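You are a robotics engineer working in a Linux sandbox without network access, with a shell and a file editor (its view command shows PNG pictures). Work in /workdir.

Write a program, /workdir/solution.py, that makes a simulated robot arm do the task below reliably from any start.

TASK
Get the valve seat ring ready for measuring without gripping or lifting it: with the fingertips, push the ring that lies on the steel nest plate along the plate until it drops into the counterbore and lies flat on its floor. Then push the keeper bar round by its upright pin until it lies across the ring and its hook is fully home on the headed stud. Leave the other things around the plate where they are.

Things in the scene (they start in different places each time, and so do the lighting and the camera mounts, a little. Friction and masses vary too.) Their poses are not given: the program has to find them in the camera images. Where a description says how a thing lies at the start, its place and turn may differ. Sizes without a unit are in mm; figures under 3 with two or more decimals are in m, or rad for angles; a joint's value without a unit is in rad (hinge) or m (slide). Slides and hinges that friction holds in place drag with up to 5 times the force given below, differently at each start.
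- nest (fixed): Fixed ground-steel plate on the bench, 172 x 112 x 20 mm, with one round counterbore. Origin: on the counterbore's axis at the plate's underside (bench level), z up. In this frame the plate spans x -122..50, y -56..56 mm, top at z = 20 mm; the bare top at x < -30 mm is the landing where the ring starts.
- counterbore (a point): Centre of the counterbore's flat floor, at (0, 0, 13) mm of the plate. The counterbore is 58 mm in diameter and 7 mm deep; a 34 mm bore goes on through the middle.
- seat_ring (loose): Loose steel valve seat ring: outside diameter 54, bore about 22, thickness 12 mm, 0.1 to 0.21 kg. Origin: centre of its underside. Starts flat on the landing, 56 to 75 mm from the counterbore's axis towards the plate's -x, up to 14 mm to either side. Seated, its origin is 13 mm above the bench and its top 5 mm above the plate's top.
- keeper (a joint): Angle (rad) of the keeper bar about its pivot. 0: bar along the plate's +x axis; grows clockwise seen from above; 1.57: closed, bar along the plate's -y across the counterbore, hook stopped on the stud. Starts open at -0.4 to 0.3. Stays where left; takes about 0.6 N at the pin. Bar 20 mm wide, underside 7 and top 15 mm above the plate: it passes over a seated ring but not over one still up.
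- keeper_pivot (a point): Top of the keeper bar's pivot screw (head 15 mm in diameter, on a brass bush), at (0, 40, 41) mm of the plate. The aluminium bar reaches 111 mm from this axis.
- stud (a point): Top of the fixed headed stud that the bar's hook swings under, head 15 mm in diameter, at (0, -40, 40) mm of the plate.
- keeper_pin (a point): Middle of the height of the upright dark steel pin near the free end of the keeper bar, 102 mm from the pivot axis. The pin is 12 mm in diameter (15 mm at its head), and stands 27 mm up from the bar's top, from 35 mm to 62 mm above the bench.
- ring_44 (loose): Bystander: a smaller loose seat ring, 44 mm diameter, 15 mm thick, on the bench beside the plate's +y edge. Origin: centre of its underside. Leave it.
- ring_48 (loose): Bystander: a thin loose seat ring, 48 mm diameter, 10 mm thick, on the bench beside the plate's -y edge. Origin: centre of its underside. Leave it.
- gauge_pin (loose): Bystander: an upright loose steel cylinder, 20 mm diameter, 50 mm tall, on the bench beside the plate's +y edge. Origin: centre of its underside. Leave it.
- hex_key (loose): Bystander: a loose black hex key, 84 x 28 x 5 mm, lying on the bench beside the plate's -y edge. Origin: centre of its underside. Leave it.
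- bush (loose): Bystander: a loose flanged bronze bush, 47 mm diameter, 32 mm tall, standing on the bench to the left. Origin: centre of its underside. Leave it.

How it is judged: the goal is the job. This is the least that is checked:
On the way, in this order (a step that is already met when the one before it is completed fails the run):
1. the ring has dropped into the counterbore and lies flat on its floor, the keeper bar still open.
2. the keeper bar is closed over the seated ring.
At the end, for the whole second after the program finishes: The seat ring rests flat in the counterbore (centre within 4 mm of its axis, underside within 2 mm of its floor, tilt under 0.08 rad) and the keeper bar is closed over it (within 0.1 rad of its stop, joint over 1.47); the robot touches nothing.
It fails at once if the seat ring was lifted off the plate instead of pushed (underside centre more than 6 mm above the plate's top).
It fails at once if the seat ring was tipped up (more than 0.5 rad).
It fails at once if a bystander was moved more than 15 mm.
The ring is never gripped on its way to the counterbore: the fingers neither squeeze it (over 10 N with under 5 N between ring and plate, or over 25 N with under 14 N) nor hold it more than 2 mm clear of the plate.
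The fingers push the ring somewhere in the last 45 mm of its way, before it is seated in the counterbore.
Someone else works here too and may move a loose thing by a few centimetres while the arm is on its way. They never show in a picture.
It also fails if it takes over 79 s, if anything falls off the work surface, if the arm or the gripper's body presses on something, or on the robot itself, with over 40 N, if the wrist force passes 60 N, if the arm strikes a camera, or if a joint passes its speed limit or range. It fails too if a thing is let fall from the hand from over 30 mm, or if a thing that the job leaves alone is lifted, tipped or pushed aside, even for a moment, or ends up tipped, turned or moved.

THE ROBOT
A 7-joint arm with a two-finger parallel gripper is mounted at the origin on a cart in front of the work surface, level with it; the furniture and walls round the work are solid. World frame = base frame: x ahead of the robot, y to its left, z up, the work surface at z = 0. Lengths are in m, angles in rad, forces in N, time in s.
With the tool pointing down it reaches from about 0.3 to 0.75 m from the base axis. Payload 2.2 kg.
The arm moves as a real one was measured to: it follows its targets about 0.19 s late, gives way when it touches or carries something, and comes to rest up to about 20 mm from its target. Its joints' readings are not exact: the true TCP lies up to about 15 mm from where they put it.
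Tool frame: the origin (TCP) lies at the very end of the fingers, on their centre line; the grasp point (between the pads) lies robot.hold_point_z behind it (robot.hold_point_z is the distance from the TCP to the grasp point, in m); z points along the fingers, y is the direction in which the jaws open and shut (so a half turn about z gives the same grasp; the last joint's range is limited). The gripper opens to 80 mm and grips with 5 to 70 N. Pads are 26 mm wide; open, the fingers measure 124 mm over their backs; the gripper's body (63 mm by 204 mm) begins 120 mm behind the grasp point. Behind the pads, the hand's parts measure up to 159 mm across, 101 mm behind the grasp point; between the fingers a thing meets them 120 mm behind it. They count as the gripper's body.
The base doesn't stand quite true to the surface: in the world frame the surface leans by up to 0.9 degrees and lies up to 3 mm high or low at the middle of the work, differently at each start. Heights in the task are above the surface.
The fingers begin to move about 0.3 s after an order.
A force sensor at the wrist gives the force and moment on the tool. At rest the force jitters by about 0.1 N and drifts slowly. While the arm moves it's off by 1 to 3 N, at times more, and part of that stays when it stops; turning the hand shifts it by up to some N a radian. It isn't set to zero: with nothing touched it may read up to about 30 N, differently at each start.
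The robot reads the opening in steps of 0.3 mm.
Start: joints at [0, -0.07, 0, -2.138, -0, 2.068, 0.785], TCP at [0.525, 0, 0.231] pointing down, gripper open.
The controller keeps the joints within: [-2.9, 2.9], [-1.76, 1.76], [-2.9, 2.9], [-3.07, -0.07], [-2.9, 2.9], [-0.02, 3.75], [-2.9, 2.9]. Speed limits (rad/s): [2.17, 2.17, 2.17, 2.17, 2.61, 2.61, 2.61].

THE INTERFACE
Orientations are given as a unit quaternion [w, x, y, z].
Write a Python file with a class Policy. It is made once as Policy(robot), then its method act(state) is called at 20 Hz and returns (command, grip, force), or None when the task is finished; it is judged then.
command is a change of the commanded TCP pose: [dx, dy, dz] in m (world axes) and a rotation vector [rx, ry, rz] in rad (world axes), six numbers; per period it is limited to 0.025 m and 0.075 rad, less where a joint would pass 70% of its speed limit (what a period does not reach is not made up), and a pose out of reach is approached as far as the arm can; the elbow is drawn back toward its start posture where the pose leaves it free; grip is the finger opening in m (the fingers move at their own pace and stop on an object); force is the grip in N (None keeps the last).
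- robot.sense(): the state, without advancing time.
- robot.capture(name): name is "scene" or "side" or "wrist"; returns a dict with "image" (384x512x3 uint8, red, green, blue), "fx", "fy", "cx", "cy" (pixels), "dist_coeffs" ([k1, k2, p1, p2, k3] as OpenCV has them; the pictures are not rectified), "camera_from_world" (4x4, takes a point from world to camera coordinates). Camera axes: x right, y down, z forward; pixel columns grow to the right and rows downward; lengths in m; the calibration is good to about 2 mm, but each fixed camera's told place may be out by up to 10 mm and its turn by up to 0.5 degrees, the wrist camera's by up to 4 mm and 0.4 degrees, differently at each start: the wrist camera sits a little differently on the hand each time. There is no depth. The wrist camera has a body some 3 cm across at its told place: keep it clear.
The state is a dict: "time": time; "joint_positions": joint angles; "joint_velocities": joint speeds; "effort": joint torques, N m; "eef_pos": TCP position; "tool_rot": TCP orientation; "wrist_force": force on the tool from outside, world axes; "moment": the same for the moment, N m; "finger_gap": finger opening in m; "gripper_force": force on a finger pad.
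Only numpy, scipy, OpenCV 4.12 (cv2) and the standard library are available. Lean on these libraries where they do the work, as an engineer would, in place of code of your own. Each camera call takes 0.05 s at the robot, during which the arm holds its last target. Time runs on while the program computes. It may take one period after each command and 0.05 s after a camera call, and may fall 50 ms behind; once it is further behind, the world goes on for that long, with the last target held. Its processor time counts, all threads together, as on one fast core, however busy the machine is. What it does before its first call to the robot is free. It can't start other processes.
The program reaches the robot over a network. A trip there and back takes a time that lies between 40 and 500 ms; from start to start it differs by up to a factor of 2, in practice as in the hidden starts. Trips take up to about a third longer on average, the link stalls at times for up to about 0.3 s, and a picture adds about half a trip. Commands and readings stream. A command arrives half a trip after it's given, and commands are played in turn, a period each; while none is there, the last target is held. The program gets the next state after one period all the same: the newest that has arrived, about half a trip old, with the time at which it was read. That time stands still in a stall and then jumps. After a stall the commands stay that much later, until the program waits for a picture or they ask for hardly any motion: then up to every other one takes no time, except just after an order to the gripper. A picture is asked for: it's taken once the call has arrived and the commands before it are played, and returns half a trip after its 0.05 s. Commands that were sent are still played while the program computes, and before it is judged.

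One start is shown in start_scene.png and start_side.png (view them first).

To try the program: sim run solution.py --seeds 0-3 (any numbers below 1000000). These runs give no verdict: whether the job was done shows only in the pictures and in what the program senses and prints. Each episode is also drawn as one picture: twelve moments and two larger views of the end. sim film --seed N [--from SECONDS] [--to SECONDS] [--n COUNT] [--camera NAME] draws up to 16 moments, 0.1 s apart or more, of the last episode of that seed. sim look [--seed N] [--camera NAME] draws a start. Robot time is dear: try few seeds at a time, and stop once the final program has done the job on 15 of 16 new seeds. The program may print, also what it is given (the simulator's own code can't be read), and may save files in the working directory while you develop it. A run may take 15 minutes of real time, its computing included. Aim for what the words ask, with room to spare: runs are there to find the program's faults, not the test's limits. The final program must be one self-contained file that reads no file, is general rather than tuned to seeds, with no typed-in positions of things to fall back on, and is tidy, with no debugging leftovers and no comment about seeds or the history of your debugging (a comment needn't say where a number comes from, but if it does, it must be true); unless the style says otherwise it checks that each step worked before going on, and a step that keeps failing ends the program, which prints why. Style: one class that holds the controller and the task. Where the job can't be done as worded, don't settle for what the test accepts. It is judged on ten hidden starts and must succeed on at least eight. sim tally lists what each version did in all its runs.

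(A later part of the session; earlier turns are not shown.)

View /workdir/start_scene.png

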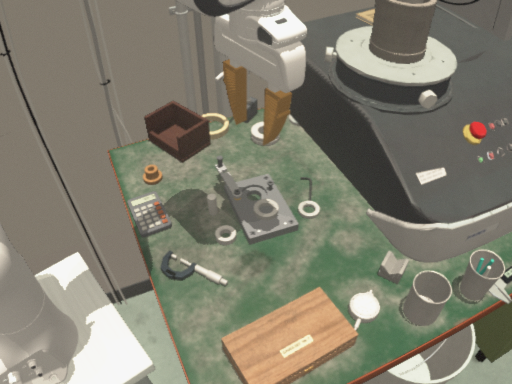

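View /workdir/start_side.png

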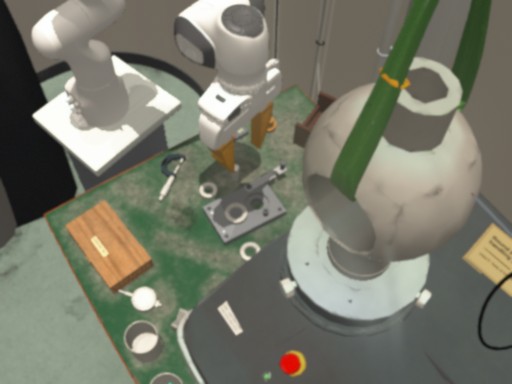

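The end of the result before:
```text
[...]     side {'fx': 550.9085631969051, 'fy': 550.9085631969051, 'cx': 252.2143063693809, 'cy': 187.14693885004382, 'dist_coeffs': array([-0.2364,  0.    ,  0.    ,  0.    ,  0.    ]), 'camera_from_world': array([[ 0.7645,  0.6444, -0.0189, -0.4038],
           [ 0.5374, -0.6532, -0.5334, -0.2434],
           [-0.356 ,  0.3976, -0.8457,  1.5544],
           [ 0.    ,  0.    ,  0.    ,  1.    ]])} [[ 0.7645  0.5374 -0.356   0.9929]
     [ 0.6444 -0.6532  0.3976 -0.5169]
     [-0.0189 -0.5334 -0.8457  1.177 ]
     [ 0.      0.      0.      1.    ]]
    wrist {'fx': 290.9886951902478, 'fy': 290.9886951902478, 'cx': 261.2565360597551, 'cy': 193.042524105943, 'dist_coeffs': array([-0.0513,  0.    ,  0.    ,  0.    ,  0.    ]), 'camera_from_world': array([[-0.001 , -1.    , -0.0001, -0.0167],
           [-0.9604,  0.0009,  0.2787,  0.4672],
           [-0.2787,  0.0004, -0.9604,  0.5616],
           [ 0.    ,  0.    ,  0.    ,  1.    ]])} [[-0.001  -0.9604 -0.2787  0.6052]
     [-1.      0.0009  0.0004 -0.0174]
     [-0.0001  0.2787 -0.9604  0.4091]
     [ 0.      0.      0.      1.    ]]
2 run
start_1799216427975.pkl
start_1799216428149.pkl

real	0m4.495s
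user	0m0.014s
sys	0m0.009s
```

```bash
cd /workdir; for s in 2 3 4 5 6 7; do sim look --seed $s --camera wrist; done; python3 -c "
import cv2,numpy as np
im=[cv2.imread('pics/look_%d.png'%i) for i in range(3,9)]
cv2.imwrite('m.png',np.vstack([np.hstack(im[:3]),np.hstack(im[3:])]))
import pickle,glob
d=pickle.load(open(sorted(glob.glob('data/start*'))[1],'rb'))
a=d['wrist']['image'][60:280,200:460,::-1]
cv2.imwrite('z.png',cv2.resize(a,None,fx=4,fy=4,interpolation=cv2.INTER_CUBIC))
"
```

View /workdir/m.png

View /workdir/z.png

```text
picture: /workdir/pics/look_3.png
picture: /workdir/pics/look_4.png
picture: /workdir/pics/look_5.png
picture: /workdir/pics/look_6.png
picture: /workdir/pics/look_7.png
picture: /workdir/pics/look_8.png
```

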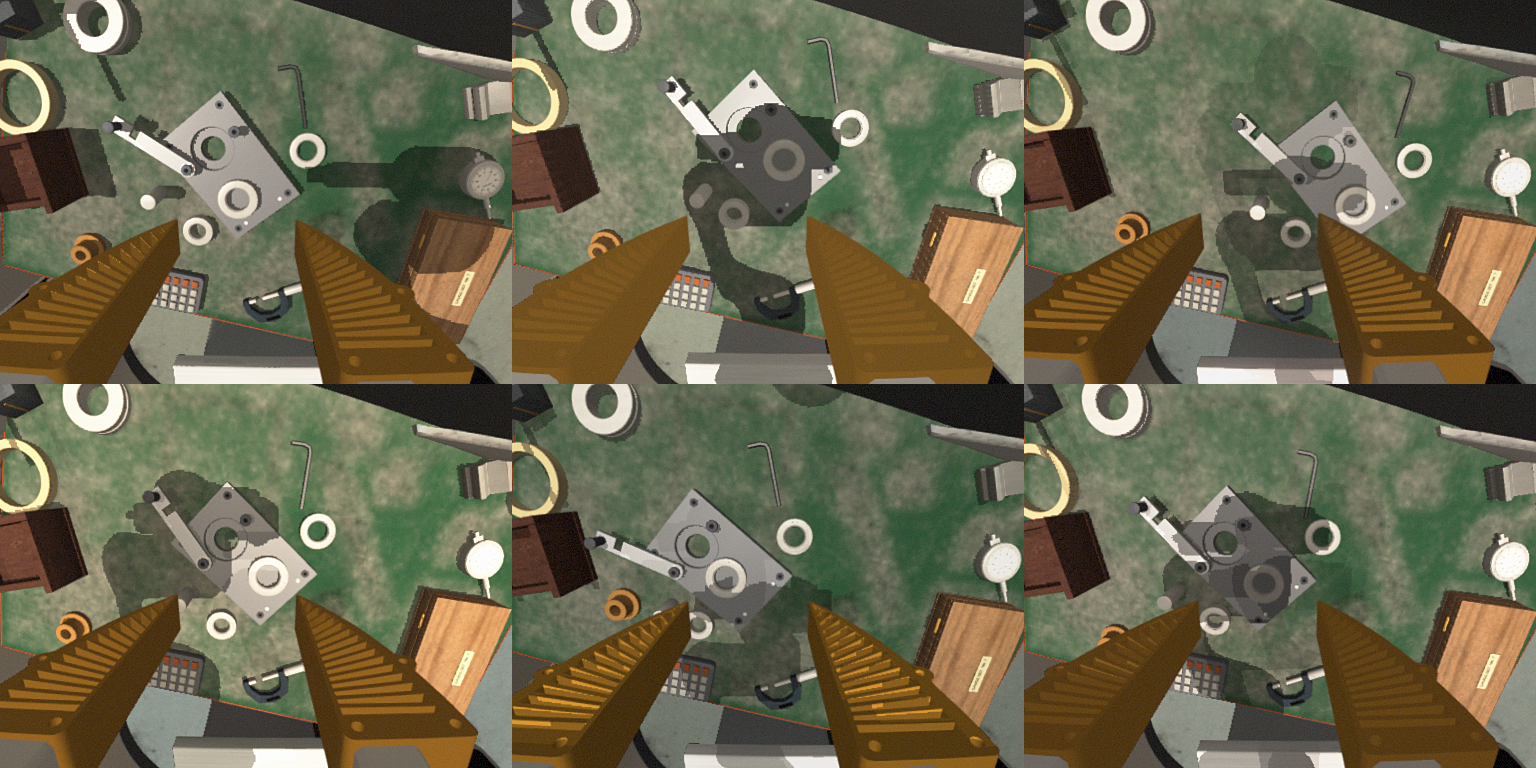

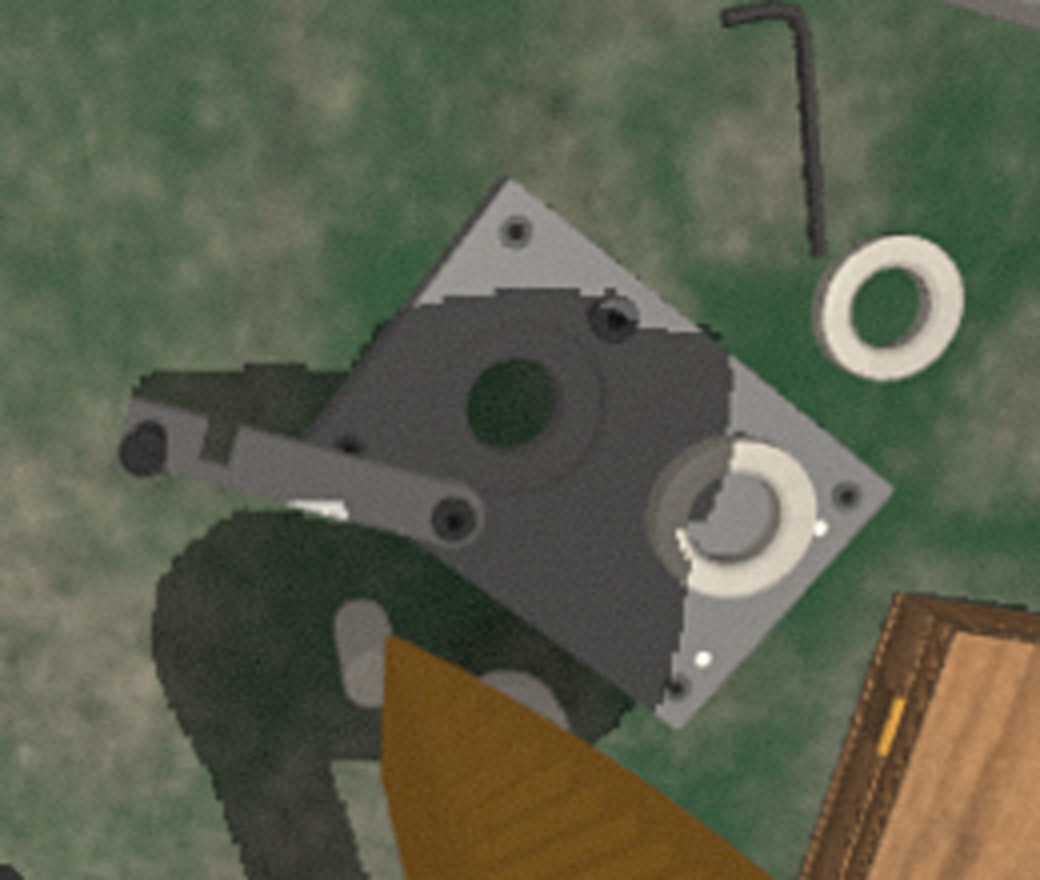

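```bash
cd /workdir; cat > t1.py <<'E'
import cv2,numpy as np,pickle,glob
np.set_printoptions(precision=4,suppress=True)
d=pickle.load(open(sorted(glob.glob('data/start*'))[1],'rb'))
def K(c): return np.array([[c['fx'],0,c['cx']],[0,c['fy'],c['cy']],[0,0,1]])
def back(c,uv,z):
    p=cv2.undistortPoints(np.array([[uv]],float),K(c),c['dist_coeffs'])[0,0]
    T=np.linalg.inv(c['camera_from_world']); r=T[:3,:3]@[p[0],p[1],1]
    return T[:3,3]+r*(z-T[2,3])/r[2]
c=d['wrist']
for n,uv in dict(c1=(508,178),c2=(893,488),c3=(672,728),bore=(512,400),s1=(516,231),s2=(846,495),s3=(678,688),s4=(348,446)).items():
    print(n,back(c,((uv[0]+.5)/4-.5+200,(uv[1]+.5)/4-.5+60),.02))
out=[]
for i in range(3,9):
    a=cv2.GaussianBlur(cv2.imread('pics/look_%d.png'%i).astype(np.float32),(0,0),.8)+4
    L=np.log(a)
    g=L[...,1]-L[...,2]*.5-L[...,0]*.5
    y=L[...,1]-L[...,0]
    out.append(np.clip(128+y*600,0,255))
cv2.imwrite('m.png',np.vstack([np.hstack(out[:3]),np.hstack(out[3:])]))
# machine geometry
im=[cv2.resize(d[n]['image'][...,::-1],None,fx=2,fy=2,interpolation=cv2.INTER_CUBIC) for n in ['scene','side']]
cv2.imwrite('z.png',np.hstack(im))
E
python3 t1.py
```

View /workdir/m.png

View /workdir/z.png

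```text
c1 [ 0.6114 -0.1015  0.02  ]
c2 [ 0.5087 -0.2434  0.02  ]
c3 [ 0.4175 -0.1742  0.02  ]
bore [ 0.5392 -0.107   0.02  ]
s1 [ 0.5948 -0.1051  0.02  ]
s2 [ 0.5062 -0.2268  0.02  ]
s3 [ 0.4335 -0.1747  0.02  ]
s4 [ 0.5234 -0.0519  0.02  ]
[ WARN:0@0.055] global loadsave.cpp:1063 imwrite_ Unsupported depth image for selected encoder is fallbacked to CV_8U.
```

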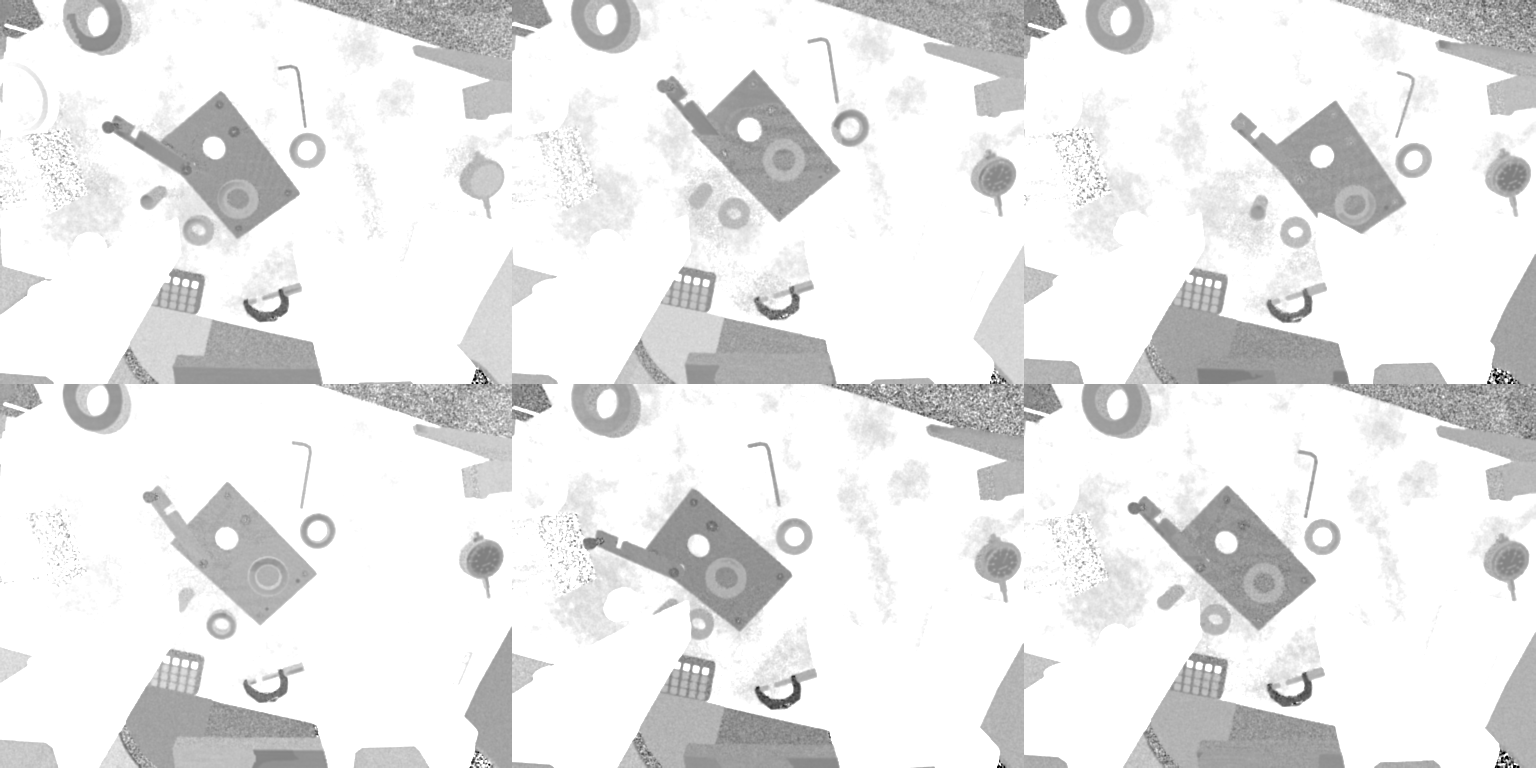

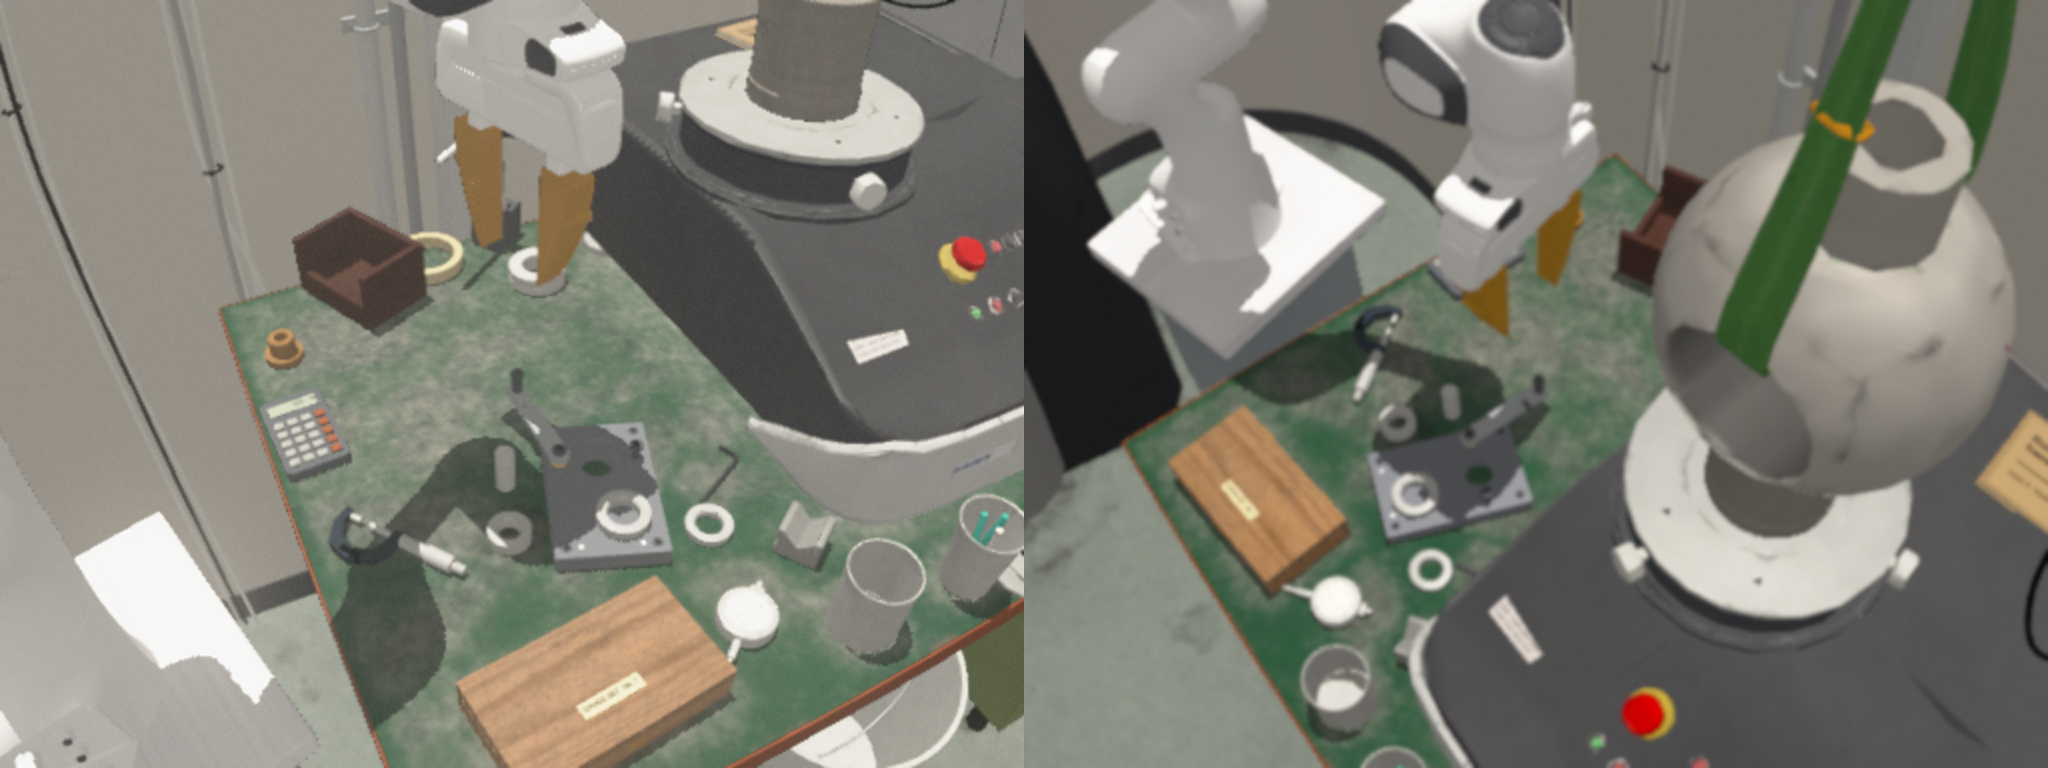

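```bash
cd /workdir; cat > t2.py <<'E'
import cv2,numpy as np,pickle,glob
np.set_printoptions(precision=3,suppress=True)
d=pickle.load(open(sorted(glob.glob('data/start*'))[1],'rb'))
def K(c): return np.array([[c['fx'],0,c['cx']],[0,c['fy'],c['cy']],[0,0,1]])
def ray(c,uv):
    p=cv2.undistortPoints(np.array([[uv]],float),K(c),c['dist_coeffs'])[0,0]
    T=np.linalg.inv(c['camera_from_world']); r=T[:3,:3]@[p[0],p[1],1]
    return T[:3,3],r/np.linalg.norm(r)
def tri(*rs):
    A=sum(np.eye(3)-np.outer(r,r) for o,r in rs); b=sum((np.eye(3)-np.outer(r,r))@o for o,r in rs)
    p=np.linalg.solve(A,b); return p,[round(np.linalg.norm(np.cross(p-o,r)),3) for o,r in rs]
for n,(a,b) in dict(button=((968,252),(1642,714)),label=((878,346),(1516,630)),knob=((868,190),(1903,568)),knob2=((868,190),(1630,563)),knob3=((668,105),(1630,563)),guard=((752,424),(1410,640)),pin=((517,374),(1539,380)),disc=((800,100),(1768,500))).items():
    print(n,tri(ray(d['scene'],np.array(a)/2),ray(d['side'],(np.array(b)-[1024,0])/2)))
print('guard',tri(ray(d['scene'],np.array((752,424))/2),ray(d['wrist'],(417,47))))
for uv in [(600,245),(750,415)]:
    o,r=ray(d['scene'],np.array(uv)/2); print(o-r*o[2]/r[2])
for uv in [(300,0),(400,28),(500,55)]:
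    o,r=ray(d['wrist'],uv); print(o-r*o[2]/r[2], o-r*(o[2]-.2)/r[2])
E
python3 t2.py
```

```text
button (array([ 0.87 , -0.274,  0.226]), [np.float64(0.003), np.float64(0.003)])
label (array([ 0.726, -0.268,  0.18 ]), [np.float64(0.004), np.float64(0.004)])
knob (array([ 0.994, -0.046,  0.184]), [np.float64(0.051), np.float64(0.051)])
knob2 (array([ 0.791, -0.189,  0.287]), [np.float64(0.003), np.float64(0.003)])
knob3 (array([ 0.741, -0.093,  0.296]), [np.float64(0.1), np.float64(0.1)])
guard (array([ 0.617, -0.272,  0.111]), [np.float64(0.048), np.float64(0.048)])
pin (array([0.527, 0.024, 0.067]), [np.float64(0.002), np.float64(0.002)])
disc (array([ 0.854, -0.068,  0.31 ]), [np.float64(0.006), np.float64(0.006)])
guard (array([ 0.672, -0.192,  0.054]), [np.float64(0.004), np.float64(0.004)])
[0.837 0.207 0.   ]
[ 0.726 -0.151  0.   ]
[ 0.738 -0.066  0.   ] [ 0.673 -0.042  0.2  ]
[ 0.708 -0.196  0.   ] [ 0.658 -0.109  0.2  ]
[ 0.68  -0.339  0.   ] [ 0.643 -0.182  0.2  ]
```

```bash
cd /workdir; cat > vis0.py <<'E'
import cv2,numpy as np
from scipy.spatial.transform import Rotation as Rot
def Kof(c): return np.array([[c['fx'],0,c['cx']],[0,c['fy'],c['cy']],[0,0,1]])
def proj(c,T,P):
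    Q=np.asarray(P,float)@T[:3,:3].T+T[:3,3]
    x=Q[...,:2]/Q[...,2:]
    r2=(x*x).sum(-1,keepdims=True)
    return x*(1+c['dist_coeffs'][0]*r2)*[c['fx'],c['fy']]+[c['cx'],c['cy']]
def samp(im,uv):
    return cv2.remap(im,uv[...,0].astype(np.float32),uv[...,1].astype(np.float32),cv2.INTER_LINEAR,borderValue=np.nan)
def coarse(c):
    a=cv2.GaussianBlur(c['image'].astype(np.float32),(0,0),.8)+4
    y=np.log(a[...,1]/a[...,2])
    grey=np.clip((.16-y)/.08,0,1)
    s=.004
    xs=np.arange(.3,.76,s); ys=np.arange(-.35,.35,s)
    G=np.stack(np.meshgrid(xs,ys,indexing='ij'),-1); G=np.dstack([G,np.full(G.shape[:2],.02)])
    top=np.nan_to_num(samp(grey,proj(c,c['camera_from_world'],G)))
    n=32; g=np.stack(np.meshgrid(*[np.arange(-n,n+1)*s]*2,indexing='ij'),-1)
    best=(-1,)
    for yaw in np.radians(np.arange(0,360,5)):
        x=g@[np.cos(yaw),np.sin(yaw)]-.036; yy=g@[-np.sin(yaw),np.cos(yaw)]
        dd=np.maximum(abs(x+.036)-.086,abs(yy)-.056)
        ins=dd<0; bore=np.hypot(x,yy)<.016; ins&=~bore; out=(dd>0)&(dd<.012)
        t=ins/ins.sum()-.6*out/out.sum()-.4*bore/bore.sum()
        r=cv2.matchTemplate(top.astype(np.float32),t.astype(np.float32),cv2.TM_CCORR)
        i,j=np.unravel_index(r.argmax(),r.shape)
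        if r[i,j]>best[0]: best=(r[i,j],xs[i+n]+.036*np.cos(yaw),ys[j+n]+.036*np.sin(yaw),yaw)
    return best
if __name__=='__main__':
    import pickle,glob,time
    d=pickle.load(open(sorted(glob.glob('data/start*'))[1],'rb'))
    for i in [1,3,4,5,6,7,8]:
        c=dict(d['wrist']); c['image']=cv2.imread('pics/look_%d.png'%i)[...,::-1]
        t=time.time();b=coarse(c);print(np.round(b,3),np.degrees(b[3]),time.time()-t)
E
python3 vis0.py
cat vis0.py | sed '/^if __name__/,$d' > exp1.py; cat >> exp1.py <<'E'
import pickle,time
class Policy:
    def __init__(s,r):
        s.r=r; s.g=s.run(); s.log=[]; s.pics=[]; s.grip=.08
    def act(s,st):
        s.st=st
        try: c=next(s.g)
        except StopIteration:
            pickle.dump((s.log,s.pics),open('data/exp_%d.pkl'%int(time.time()*1000),'wb')); return None
        s.log.append((st,s.p.copy(),s.R.as_rotvec()))
        return c,s.grip,20
    def step(s,p,R):
        c=np.r_[p-s.p,(R*s.R.inv()).as_rotvec()]; s.p=p; s.R=R; return c
    def move(s,p,R,T):
        p0,R0=s.p,s.R; rv=(R*R0.inv()).as_rotvec(); n=int(T*20)
        for k in range(1,n+1):
            u=k/n; u=u*u*(3-2*u)
            yield s.step(p0+u*(p-p0),Rot.from_rotvec(u*rv)*R0)
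    def wait(s,T):
        for k in range(int(T*20)): yield np.zeros(6)
    def pic(s,names=('wrist',)):
        for n in names:
            c=s.r.capture(n); s.pics.append((n,c,s.r.sense()))
        return c
    def run(s):
        s.p=s.st['eef_pos'].copy(); q=s.st['tool_rot']; s.R=Rot.from_quat(np.r_[q[1:],q[0]])
        c=s.pic(); _,x,y,yaw=coarse(c); print(x,y,yaw)
        Rp=Rot.from_euler('z',yaw); o=np.array([x,y,0]); R=Rp*Rot.from_euler('x',np.pi)
        W=lambda *p:o+Rp.apply(p)
        yield from s.move(W(-.112,0,.13),R,2); yield from s.wait(1); s.pic()
        s.grip=.024
        yield from s.move(W(-.112,0,.07),R,1); yield from s.wait(1); s.pic(('wrist','scene','side'))
        for dp in [(0,0,.002),(0,0,.002),(0,0,.004),(0,0,-.004),(0,0,-.004),(.002,0,0),(.002,0,0),(-.004,0,0),(0,.002,0),(0,.002,0),(0,-.004,0)]:
            yield from s.move(s.p+dp,R,.1); yield from s.wait(.9)
        yield from s.move(W(-.02,0,.07),R,4); yield from s.wait(1); s.pic()
        s.grip=0
        R2=R*Rot.from_euler('y',np.radians(18))
        yield from s.move(W(.102,.06,.11),R2,2.5); yield from s.wait(1); s.pic(('wrist','scene','side'))
        s.grip=.04
        yield from s.wait(1.5); s.pic()
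E
sim run exp1.py --seeds 2
```

```text
[ 0.793  0.537 -0.109  0.96 ] 55.0 0.02379322052001953
[0.807 0.557 0.047 0.611] 35.0 0.018890857696533203
[0.862 0.58  0.013 0.698] 40.0 0.018674135208129883
[ 0.8    0.544 -0.067  0.698] 40.0 0.01840662956237793
[0.847 0.545 0.031 0.785] 45.0 0.017772197723388672
[0.766 0.537 0.083 0.785] 45.0 0.018122434616088867
[0.811 0.541 0.063 0.785] 45.0 0.018004894256591797
seed 2: ran (31.05 s)
  peaks (forces smoothed over 0.04 s; joint_speed as a share of its limit): {'wrist_N': 0.41, 'joint_speed': 0.18}
  printed:
    0.5574894735944039 0.04664875170863801 0.6108652381980153
seed 2 drawn, picture: /workdir/pics/film_3_2.png
1 run
```

View /workdir/pics/film_3_2.png

```bash
cd /workdir; python3 -c "import matplotlib; print(matplotlib.__version__)"; cat > t3.py <<'E'
import cv2,numpy as np,pickle,glob
np.set_printoptions(precision=1,suppress=True,linewidth=200)
log,pics=pickle.load(open(sorted(glob.glob('data/exp*'))[-1],'rb'))
from scipy.spatial.transform import Rotation as Rot
for i,(st,p,rv) in enumerate(log):
    if i%4==0:
        q=st['tool_rot'];R=Rot.from_quat(np.r_[q[1:],q[0]])
        print(i,round(st['time'],2),p*1e3,(st['eef_pos']-p)*1e3,np.degrees((R*Rot.from_rotvec(rv).inv()).as_rotvec()),st['wrist_force']-log[0][0]['wrist_force'],round(st['finger_gap']*1e3,1))
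im=[c['image'][...,::-1] for n,c,s in pics]
print([ (n,s['time']) for n,c,s in pics])
im=im[1:]
cv2.imwrite('m.png',np.vstack([np.hstack(im[i:i+3]) for i in (0,3,6)]))
E
python3 t3.py
```

View /workdir/m.png

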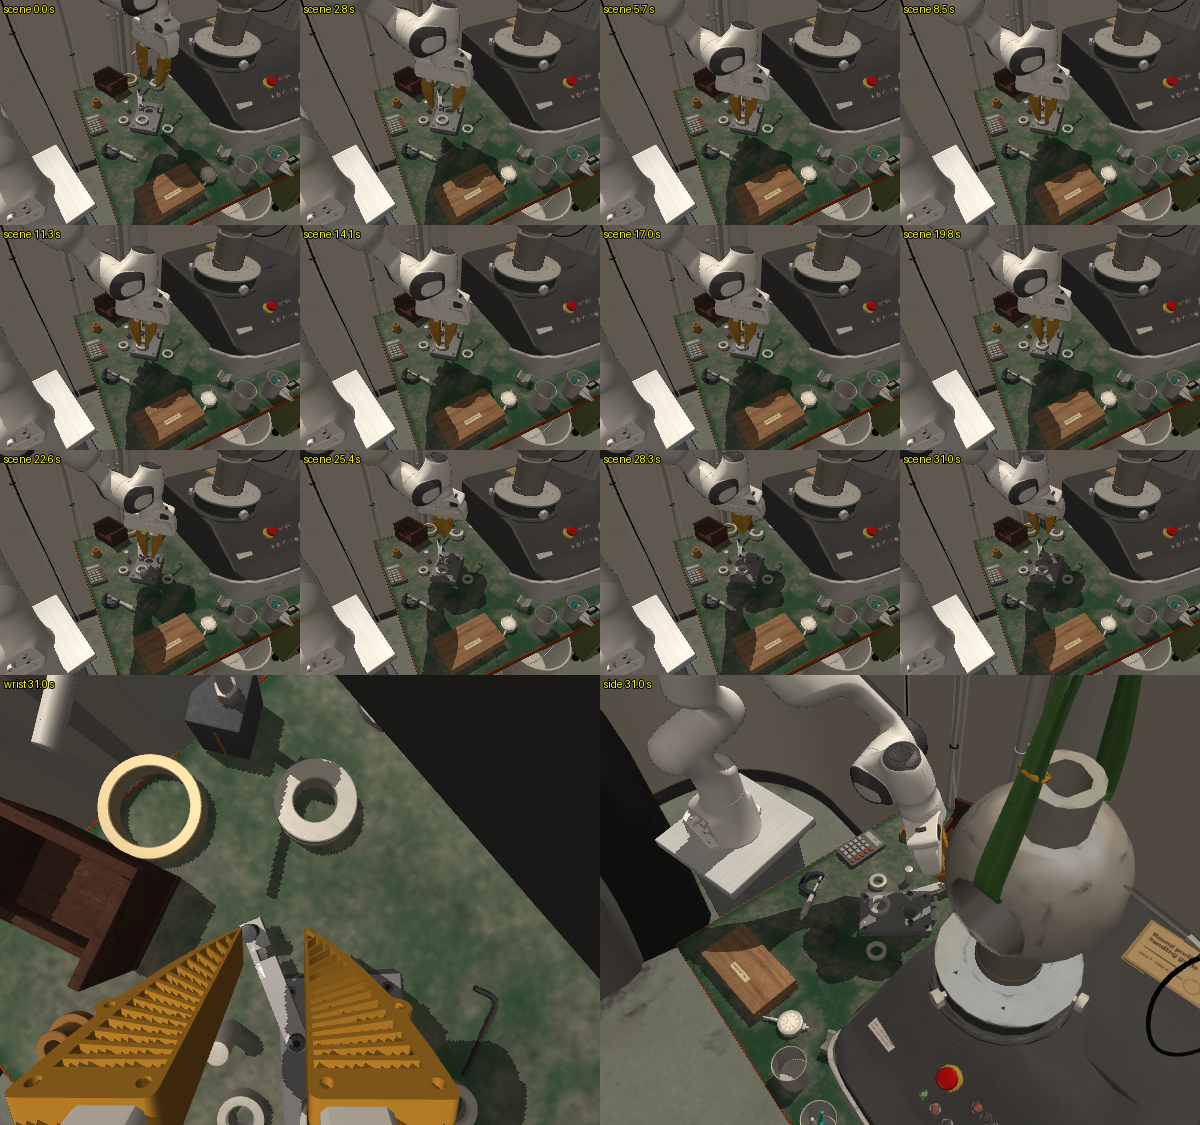

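```text
0 0.0 [523.1  -0.  225.5] [0.1 0.  0.2] [-0.   0.  -0.1] [0. 0. 0.] 80.4
4 0.44 [520.8  -0.7 221.6] [2.5 0.7 4.1] [-0.   0.  -1.5] [ 0.1 -0.1 -0. ] 80.4
8 0.64 [515.8  -2.3 213.3] [ 7.4  2.3 12.3] [-0.   0.1 -4.5] [ 0.1 -0.1  0.1] 80.4
12 0.85 [509.   -4.4 201.9] [12.6  4.4 21.9] [-0.1  0.4 -8.2] [ 0.3 -0.2  0.3] 80.0
16 1.05 [500.9  -6.8 188.5] [15.6  6.7 28. ] [ -0.1   1.  -10.6] [ 0.3 -0.2  0.4] 80.0
20 1.24 [492.3  -9.4 174.2] [19.4  7.9 30.7] [ -0.1   1.2 -12.3] [0.2 0.5 0.4] 80.0
24 1.45 [483.9 -12.  160.3] [21.3  7.6 29.3] [ -0.1   1.4 -12.6] [ 0.3  0.4 -0.5] 80.0
28 1.63 [476.4 -14.3 147.7] [21.8  7.3 27.9] [ -0.1   1.6 -12.5] [ 0.4  0.2 -0.2] 80.0
32 1.86 [470.4 -16.2 137.8] [18.1  6.  22. ] [ -0.    1.6 -10.4] [ 0.2  0.4 -0.4] 80.0
36 2.05 [466.7 -17.3 131.5] [13.9  4.8 15.9] [ 0.   1.5 -8.1] [0.4 0.3 0. ] 80.0
40 2.25 [465.7 -17.6 130. ] [7.8 3.1 6.7] [ 0.1  1.5 -4.8] [-0.3  0.6  0. ] 80.0
44 2.45 [465.7 -17.6 130. ] [ 2.8  2.  -0.5] [ 0.2  1.4 -2. ] [ 0.1  0.8 -0.2] 80.0
48 2.65 [465.7 -17.6 130. ] [ 0.7  1.9 -3.3] [ 0.2  1.4 -0.9] [ 0.2  1.  -0.2] 80.0
52 2.84 [465.7 -17.6 130. ] [ 0.6  1.9 -3. ] [ 0.2  1.3 -0.7] [ 0.3  0.8 -0. ] 80.0
56 3.05 [465.7 -17.6 130. ] [ 0.6  1.6 -2.6] [ 0.2  1.3 -0.6] [0.3 0.9 0.2] 80.0
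60 3.23 [465.7 -17.6 129.6] [ 0.6  1.3 -2.2] [ 0.2  1.3 -0.6] [0.2 0.7 0.1] 80.0
64 3.83 [465.7 -17.6 120.6] [0.6 0.7 6.7] [ 0.2  1.3 -0.7] [0.4 0.8 0.2] 80.0
68 4.03 [465.7 -17.6 104.5] [ 0.5  0.7 22.7] [ 0.2  1.3 -0.7] [0.4 0.8 0.1] 80.0
72 4.22 [465.7 -17.6  86.9] [-0.4  0.5 37.1] [ 0.2  1.  -0.7] [0.4 1.1 0.4] 75.2
76 4.42 [465.7 -17.6  73.6] [-2.7  0.3 40.1] [ 0.2  0.7 -0.6] [-0.3  0.9  0.5] 55.9
80 4.62 [465.7 -17.6  70. ] [-3.9 -0.  27.2] [ 0.1  0.7 -0.6] [0.3 0.5 0.7] 36.9
84 4.83 [465.7 -17.6  70. ] [-4.3 -0.5 10.1] [ 0.   0.8 -0.6] [ 0.3  1.3 -0.5] 24.5
88 5.03 [465.7 -17.6  70. ] [-4.1 -0.9  1.9] [ 0.   1.  -0.6] [ 0.3  0.8 -0.4] 24.1
92 5.22 [465.7 -17.6  70. ] [-3.8 -1.   1.3] [ 0.   0.9 -0.6] [0.1 1.  0. ] 24.1
96 5.42 [465.7 -17.6  70. ] [-3.7 -1.   1.3] [ 0.   0.9 -0.6] [0.1 1.  0.1] 24.1
100 5.62 [465.7 -17.6  71. ] [-3.7 -1.   0.3] [ 0.   0.9 -0.6] [0.2 0.9 0.1] 24.1
104 6.92 [465.7 -17.6  72. ] [-3.7 -1.  -0.7] [ 0.   0.9 -0.6] [0.3 1.2 0.3] 24.1
108 7.13 [465.7 -17.6  72. ] [-3.7 -1.  -0.7] [ 0.   0.9 -0.6] [0.1 0.8 0.1] 24.1
112 7.33 [465.7 -17.6  72. ] [-3.6 -1.  -0.7] [ 0.   0.9 -0.6] [0.2 0.9 0.2] 24.1
116 7.53 [465.7 -17.6  72. ] [-3.7 -1.  -0.7] [ 0.   0.9 -0.6] [0.3 0.8 0.3] 24.1
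120 7.71 [465.7 -17.6  73. ] [-3.7 -1.  -1.7] [ 0.   0.9 -0.6] [0.  1.1 0.1] 24.1
124 7.92 [465.7 -17.6  74. ] [-3.7 -1.  -2.7] [ 0.   0.9 -0.6] [0.1 1.1 0.1] 24.1
128 8.12 [465.7 -17.6  74. ] [-3.7 -0.9 -2.7] [ 0.   0.9 -0.6] [0.4 1.1 0.3] 24.1
132 8.33 [465.7 -17.6  74. ] [-3.7 -1.  -2.7] [ 0.   0.9 -0.6] [ 0.   0.9 -0. ] 24.1
136 8.53 [465.7 -17.6  74. ] [-3.7 -0.9 -2.7] [ 0.   0.9 -0.6] [0.4 1.1 0. ] 24.1
140 8.73 [465.7 -17.6  76. ] [-3.7 -0.9 -4.7] [ 0.   0.9 -0.6] [ 0.2  1.  -0. ] 24.1
144 8.93 [465.7 -17.6  78. ] [-3.7 -0.9 -6.7] [ 0.   0.9 -0.6] [0.4 1.  0.2] 24.1
148 9.13 [465.7 -17.6  78. ] [-3.6 -0.9 -6.6] [ 0.   0.9 -0.6] [ 0.1  0.9 -0.1] 24.1
152 9.33 [465.7 -17.6  78. ] [-3.  -0.9 -5.4] [ 0.   0.8 -0.6] [0.1 0.8 0. ] 24.1
156 9.53 [465.7 -17.6  78. ] [-2.7 -0.9 -4.9] [ 0.   0.7 -0.6] [0.  0.8 0.1] 24.1
160 9.72 [465.7 -17.6  76. ] [-2.7 -0.9 -2.9] [ 0.   0.7 -0.6] [ 0.1  0.8 -0.1] 24.1
164 9.93 [465.7 -17.6  74. ] [-2.7 -0.9 -0.9] [ 0.   0.7 -0.6] [0.1 0.8 0. ] 24.1
168 10.13 [465.7 -17.6  74. ] [-2.7 -0.9 -0.9] [ 0.   0.7 -0.6] [0.1 0.9 0.1] 24.1
172 10.33 [465.7 -17.6  74. ] [-2.7 -1.  -0.9] [ 0.   0.7 -0.6] [0.  1.  0.1] 24.1
176 10.53 [465.7 -17.6  74. ] [-2.7 -1.  -0.9] [ 0.   0.7 -0.6] [ 0.1  0.9 -0.2] 24.1
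180 10.73 [465.7 -17.6  72. ] [-2.7 -1.   1.1] [ 0.   0.7 -0.6] [0.  1.  0.1] 24.1
184 10.93 [465.7 -17.6  70. ] [-2.7 -1.   3.1] [ 0.   0.7 -0.6] [-0.   0.9  0. ] 24.1
188 11.13 [465.7 -17.6  70. ] [-2.7 -1.   3.1] [ 0.   0.7 -0.6] [0.2 0.8 0.1] 24.1
192 11.33 [465.7 -17.6  70. ] [-2.8 -1.   2.9] [ 0.   0.7 -0.6] [ 0.   1.1 -0.1] 24.1
196 11.53 [465.7 -17.6  70. ] [-2.9 -1.   2.8] [ 0.   0.7 -0.6] [0.1 0.8 0. ] 24.1
200 11.72 [466.7 -17.6  70. ] [-3.9 -1.   2.8] [ 0.   0.7 -0.6] [0.2 0.7 0.3] 24.1
204 11.93 [467.7 -17.6  70. ] [-4.8 -1.   2.8] [ 0.   0.7 -0.6] [0.2 0.7 0.2] 24.1
208 12.13 [467.7 -17.6  70. ] [-4.9 -1.   2.7] [ 0.   0.7 -0.6] [ 0.1  0.9 -0. ] 24.1
212 12.33 [467.7 -17.6  70. ] [-5.  -0.9  2.5] [ 0.   0.8 -0.6] [ 0.2  0.9 -0. ] 24.1
216 12.53 [467.7 -17.6  70. ] [-5.1 -0.9  2.4] [ 0.   0.8 -0.6] [0.1 0.7 0.1] 24.1
220 12.72 [468.7 -17.6  70. ] [-6.1 -0.9  2.4] [ 0.   0.8 -0.6] [0.1 0.9 0.2] 24.1
224 12.93 [469.7 -17.6  70. ] [-7.1 -0.9  2.4] [ 0.   0.8 -0.6] [0.  0.6 0.1] 24.1
228 13.13 [469.7 -17.6  70. ] [-7.  -0.9  2.4] [ 0.   0.8 -0.6] [0.1 0.9 0.2] 24.1
232 13.32 [469.7 -17.6  70. ] [-7.  -0.8  2.1] [ 0.   0.8 -0.6] [0.1 0.7 0.2] 24.1
236 13.53 [469.7 -17.6  70. ] [-7.  -0.8  2. ] [ 0.   0.8 -0.6] [0.2 0.8 0.2] 24.1
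240 13.73 [467.7 -17.6  70. ] [-5.  -0.8  2. ] [ 0.   0.8 -0.6] [0.2 1.  0.4] 24.1
244 13.93 [465.7 -17.6  70. ] [-3.  -0.8  2. ] [ 0.   0.8 -0.6] [ 0.3  0.7 -0. ] 24.1
248 14.12 [465.7 -17.6  70. ] [-3.  -0.8  2. ] [ 0.   0.8 -0.6] [ 0.1  0.6 -0.1] 24.1
252 14.32 [465.7 -17.6  70. ] [-3. -1.  2.] [ 0.   0.8 -0.6] [0.2 0.9 0. ] 24.1
256 14.53 [465.7 -17.6  70. ] [-3. -1.  2.] [ 0.   0.8 -0.6] [0.1 1.  0.1] 24.1
260 14.73 [465.7 -16.6  70. ] [-3. -2.  2.] [ 0.   0.8 -0.6] [-0.   0.9  0.3] 24.1
264 14.93 [465.7 -15.6  70. ] [-3. -3.  2.] [ 0.   0.8 -0.6] [0.1 0.8 0. ] 24.1
268 15.13 [465.7 -15.6  70. ] [-3.  -2.7  2. ] [ 0.   0.8 -0.6] [0.1 0.7 0.4] 24.1
272 15.32 [465.7 -15.6  70. ] [-2.9 -1.5  2. ] [ 0.   0.8 -0.4] [0.1 1.  0.2] 24.1
276 15.53 [465.7 -15.6  70. ] [-3.  -1.4  2. ] [ 0.   0.8 -0.4] [0.1 0.9 0.2] 24.1
280 15.72 [465.7 -14.6  70. ] [-3.  -2.4  2. ] [ 0.   0.8 -0.4] [0.3 0.8 0.2] 24.1
284 15.93 [465.7 -13.6  70. ] [-2.9 -3.4  2. ] [ 0.   0.8 -0.4] [0.1 1.  0.3] 24.1
288 16.13 [465.7 -13.6  70. ] [-2.9 -3.2  2. ] [ 0.   0.8 -0.4] [0.2 0.8 0. ] 24.1
292 16.33 [465.7 -13.6  70. ] [-2.9 -2.1  1.9] [ 0.   0.8 -0.2] [0.3 1.1 0.2] 24.1
296 16.53 [465.7 -13.6  70. ] [-2.9 -2.   2. ] [ 0.   0.8 -0.2] [0.3 1.  0.2] 24.1
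300 16.73 [465.7 -15.6  70. ] [-2.9 -0.   2. ] [ 0.   0.8 -0.2] [0.4 0.8 0.1] 24.1
304 16.79 [465.7 -17.6  70. ] [-2.9  2.   2. ] [ 0.   0.8 -0.2] [0.4 0.8 0. ] 24.1
308 17.13 [465.7 -17.6  70. ] [-2.9  2.   2. ] [ 0.   0.8 -0.2] [ 0.4  0.8 -0. ] 24.1
312 17.33 [465.7 -17.6  70. ] [-2.9  0.8  2. ] [ 0.   0.8 -0.4] [0.1 1.1 0. ] 24.1
316 17.52 [465.7 -17.6  70. ] [-3.  -0.2  1.9] [ 0.   0.8 -0.5] [ 0.1  0.9 -0.2] 24.1
320 17.73 [465.8 -17.6  70. ] [-3.  -0.2  2. ] [ 0.   0.8 -0.5] [0.1 1.  0. ] 24.1
324 17.93 [466.6 -17.   70. ] [-3.8 -0.8  1.9] [ 0.   0.8 -0.5] [0.1 1.  0.1] 24.1
328 18.13 [468.4 -15.7  70. ] [-5.6 -2.1  2. ] [ 0.   0.8 -0.5] [ 0.2  1.  -0.1] 24.1
332 18.33 [471.1 -13.9  70. ] [-8.3 -3.9  2. ] [ 0.   0.8 -0.5] [ 0.2  1.1 -0.1] 24.1
336 18.53 [474.5 -11.5  70. ] [-11.7  -6.3   2. ] [ 0.   0.8 -0.5] [ 0.3  0.9 -0.2] 24.1
340 18.73 [478.6  -8.6  70. ] [-15.6  -8.4   1.9] [ 0.   0.8 -0.4] [ 0.4  1.  -0.1] 24.1
344 18.93 [483.2  -5.4  70. ] [-18.7 -10.    2. ] [ 0.   0.7 -0.2] [ 0.1  1.  -0.2] 24.1
348 18.97 [488.3  -1.8  70. ] [-23.1 -13.1   2. ] [ 0.   0.7 -0.1] [ 0.2  1.3 -0.1] 24.1
352 19.33 [493.6   1.9  70. ] [-21.2 -13.7   1.8] [0.  0.5 0.3] [0.2 1.  0.1] 24.1
356 19.52 [499.2   5.8  70. ] [-23.7 -16.4   1.6] [0.  0.4 0.4] [0.1 0.9 0.1] 24.1
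360 19.73 [504.8   9.8  70. ] [-23.9 -17.5   1.8] [0.  0.2 0.7] [-0.1  0.7  0.2] 24.1
364 19.93 [510.5  13.7  70. ] [-23.7 -17.7   1.6] [0.  0.  0.8] [-0.2  1.1 -0.1] 24.1
368 20.12 [515.9  17.5  70. ] [-22.9 -17.5   1.4] [ 0.1 -0.1  0.8] [ 0.1  0.9 -0. ] 24.1
372 20.33 [521.1  21.2  70. ] [-21.4 -16.9   1.1] [ 0.1 -0.4  0.8] [0.3 0.7 0.2] 24.1
376 20.52 [526.   24.6  70. ] [-20.1 -16.4   0.8] [ 0.1 -0.6  0.8] [-0.2  1.  -0.4] 24.1
380 20.72 [530.4  27.7  70. ] [-18.7 -15.7   0.6] [ 0.2 -0.7  0.8] [ 0.3  1.2 -0. ] 24.1
384 20.93 [534.2  30.3  70. ] [-16.7 -14.3   0.5] [ 0.2 -0.7  0.7] [0.3 1.  0.3] 24.1
388 21.13 [537.2  32.5  70. ] [-14.8 -13.    0.5] [ 0.2 -0.7  0.7] [-0.1  0.8  0.1] 24.1
392 21.33 [539.5  34.   70. ] [-12.6 -11.5   0.4] [ 0.2 -0.7  0.7] [-0.   1.2  0.5] 24.1
396 21.52 [540.8  35.   70. ] [-10.2  -9.9   0.3] [ 0.2 -0.7  0.7] [0.1 1.  0.1] 24.1
400 21.73 [541.1  35.2  70. ] [-7.2 -7.8  0.2] [ 0.3 -0.7  0.7] [0.1 1.  0.4] 24.1
404 21.93 [541.1  35.2  70. ] [-4.8 -6.1  0. ] [ 0.3 -0.7  0.7] [0.2 0.6 0.2] 24.1
408 22.13 [541.1  35.2  70. ] [-3.3 -5.1 -0.1] [ 0.3 -0.7  0.7] [0.2 0.7 0.3] 24.1
412 22.33 [541.1  35.2  70. ] [-2.8 -4.7 -0.2] [ 0.3 -0.6  0.7] [0.2 0.9 0.2] 24.1
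416 22.54 [541.1  35.2  70. ] [-2.8 -4.6 -0.2] [ 0.3 -0.6  0.7] [0.1 0.6 0.3] 24.1
420 22.73 [541.2  35.3  70. ] [-2.8 -4.5 -0.3] [ 0.3 -0.6  0.8] [0.1 1.  0.4] 24.1
424 23.31 [542.9  38.5  71.1] [-4.6 -7.3 -1.3] [-0.  -0.2  0.8] [0.1 0.8 0.3] 24.1
428 23.52 [546.7  45.4  73.4] [ -8.4 -14.2  -3.6] [-0.6  0.6  0.8] [0.  0.8 0.3] 24.1
432 23.7 [552.1  55.1  76.7] [-13.2 -23.   -6.5] [-1.5  1.8  0.8] [0.1 0.7 0.5] 21.4
436 23.92 [558.7  67.1  80.7] [-17.9 -30.9  -9. ] [-2.4  3.   0.9] [-0.2  0.5  0.3] 2.1
440 24.12 [566.1  80.6  85.2] [-21.6 -35.8 -11. ] [-2.9  4.2  0.9] [0.4 1.  0.2] 0.3
444 24.32 [573.9  94.7  90. ] [-22.8 -38.2 -12.9] [-3.1  4.6  0.7] [-0.1  0.4  0. ] 0.3
448 24.52 [581.7 108.9  94.8] [-23.1 -39.  -14.4] [-3.3  4.8  0.6] [-0.1  0.6  0.3] 0.3
452 24.72 [589.1 122.4  99.3] [-22.7 -38.7 -15. ] [-3.3  4.9  0.4] [-0.1  0.4 -0.2] 0.3
456 24.92 [595.6 134.3 103.3] [-21.4 -36.3 -14.6] [-3.1  4.6  0.2] [ 0.1  1.1 -0.1] 0.3
460 25.06 [601.  144.1 106.6] [-21.6 -36.1 -14.6] [-3.1  4.7 -0. ] [-0.3  0.9  0.2] 0.3
464 25.31 [604.8 151.  108.9] [-17.3 -27.1 -11.3] [-2.3  3.7 -0.3] [ 0.1  1.2 -0.1] 0.3
468 25.51 [606.6 154.2 110. ] [-15.5 -23.4  -9.7] [-2.   3.2 -0.4] [-0.5  0.6  0.8] 0.3
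472 25.72 [606.6 154.3 110. ] [-11.2 -15.6  -6.3] [-1.2  2.2 -0.4] [-0.1  0.4  0.9] 0.3
476 25.92 [606.6 154.3 110. ] [-8.5 -9.2 -3.9] [-0.7  1.4 -0.3] [0.4 0.5 0.4] 0.3
480 26.12 [606.6 154.3 110. ] [-7.5 -7.  -3. ] [-0.5  1.2 -0.3] [-0.   0.5  0.7] 0.3
484 26.32 [606.6 154.3 110. ] [-7.4 -6.8 -2.9] [-0.5  1.1 -0.3] [0.1 0.6 0.5] 0.3
488 26.52 [606.6 154.3 110. ] [-7.4 -6.6 -2.9] [-0.4  1.1 -0.3] [-0.1  0.6  0.4] 0.3
492 27.87 [606.6 154.3 110. ] [-7.6 -5.4 -2.8] [-0.4  1.1 -0.3] [-0.1  0.5  0.6] 0.3
496 28.08 [606.6 154.3 110. ] [-7.6 -5.4 -2.8] [-0.4  1.1 -0.3] [-0.2  0.5  0.6] 0.3
500 28.28 [606.6 154.3 110. ] [-7.6 -5.3 -2.8] [-0.3  1.1 -0.3] [-0.4  0.4  0.5] 0.3
504 28.48 [606.6 154.3 110. ] [-7.7 -5.  -2.8] [-0.3  1.1 -0.3] [-0.2  0.6  0.7] 15.5
508 28.66 [606.6 154.3 110. ] [-7.7 -4.7 -2.8] [-0.3  1.1 -0.3] [0.  0.3 0.5] 32.8
512 28.88 [606.6 154.3 110. ] [-7.8 -4.5 -2.7] [-0.3  1.1 -0.3] [-0.1  0.6  0.5] 40.0
516 29.08 [606.6 154.3 110. ] [-7.8 -4.4 -2.8] [-0.3  1.1 -0.2] [-0.1  0.3  0.8] 40.0
[('wrist', 0.25), ('wrist', 3.6083), ('wrist', 6.0083), ('scene', 6.375), ('side', 6.7333), ('wrist', 23.0917), ('wrist', 27.0833), ('scene', 27.4417), ('side', 27.7833), ('wrist', 29.65)]
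Traceback (most recent call last):
  File "<string>", line 1, in <module>
    import matplotlib; print(matplotlib.__version__)
    ^^^^^^^^^^^^^^^^^
ModuleNotFoundError: No module named 'matplotlib'
```

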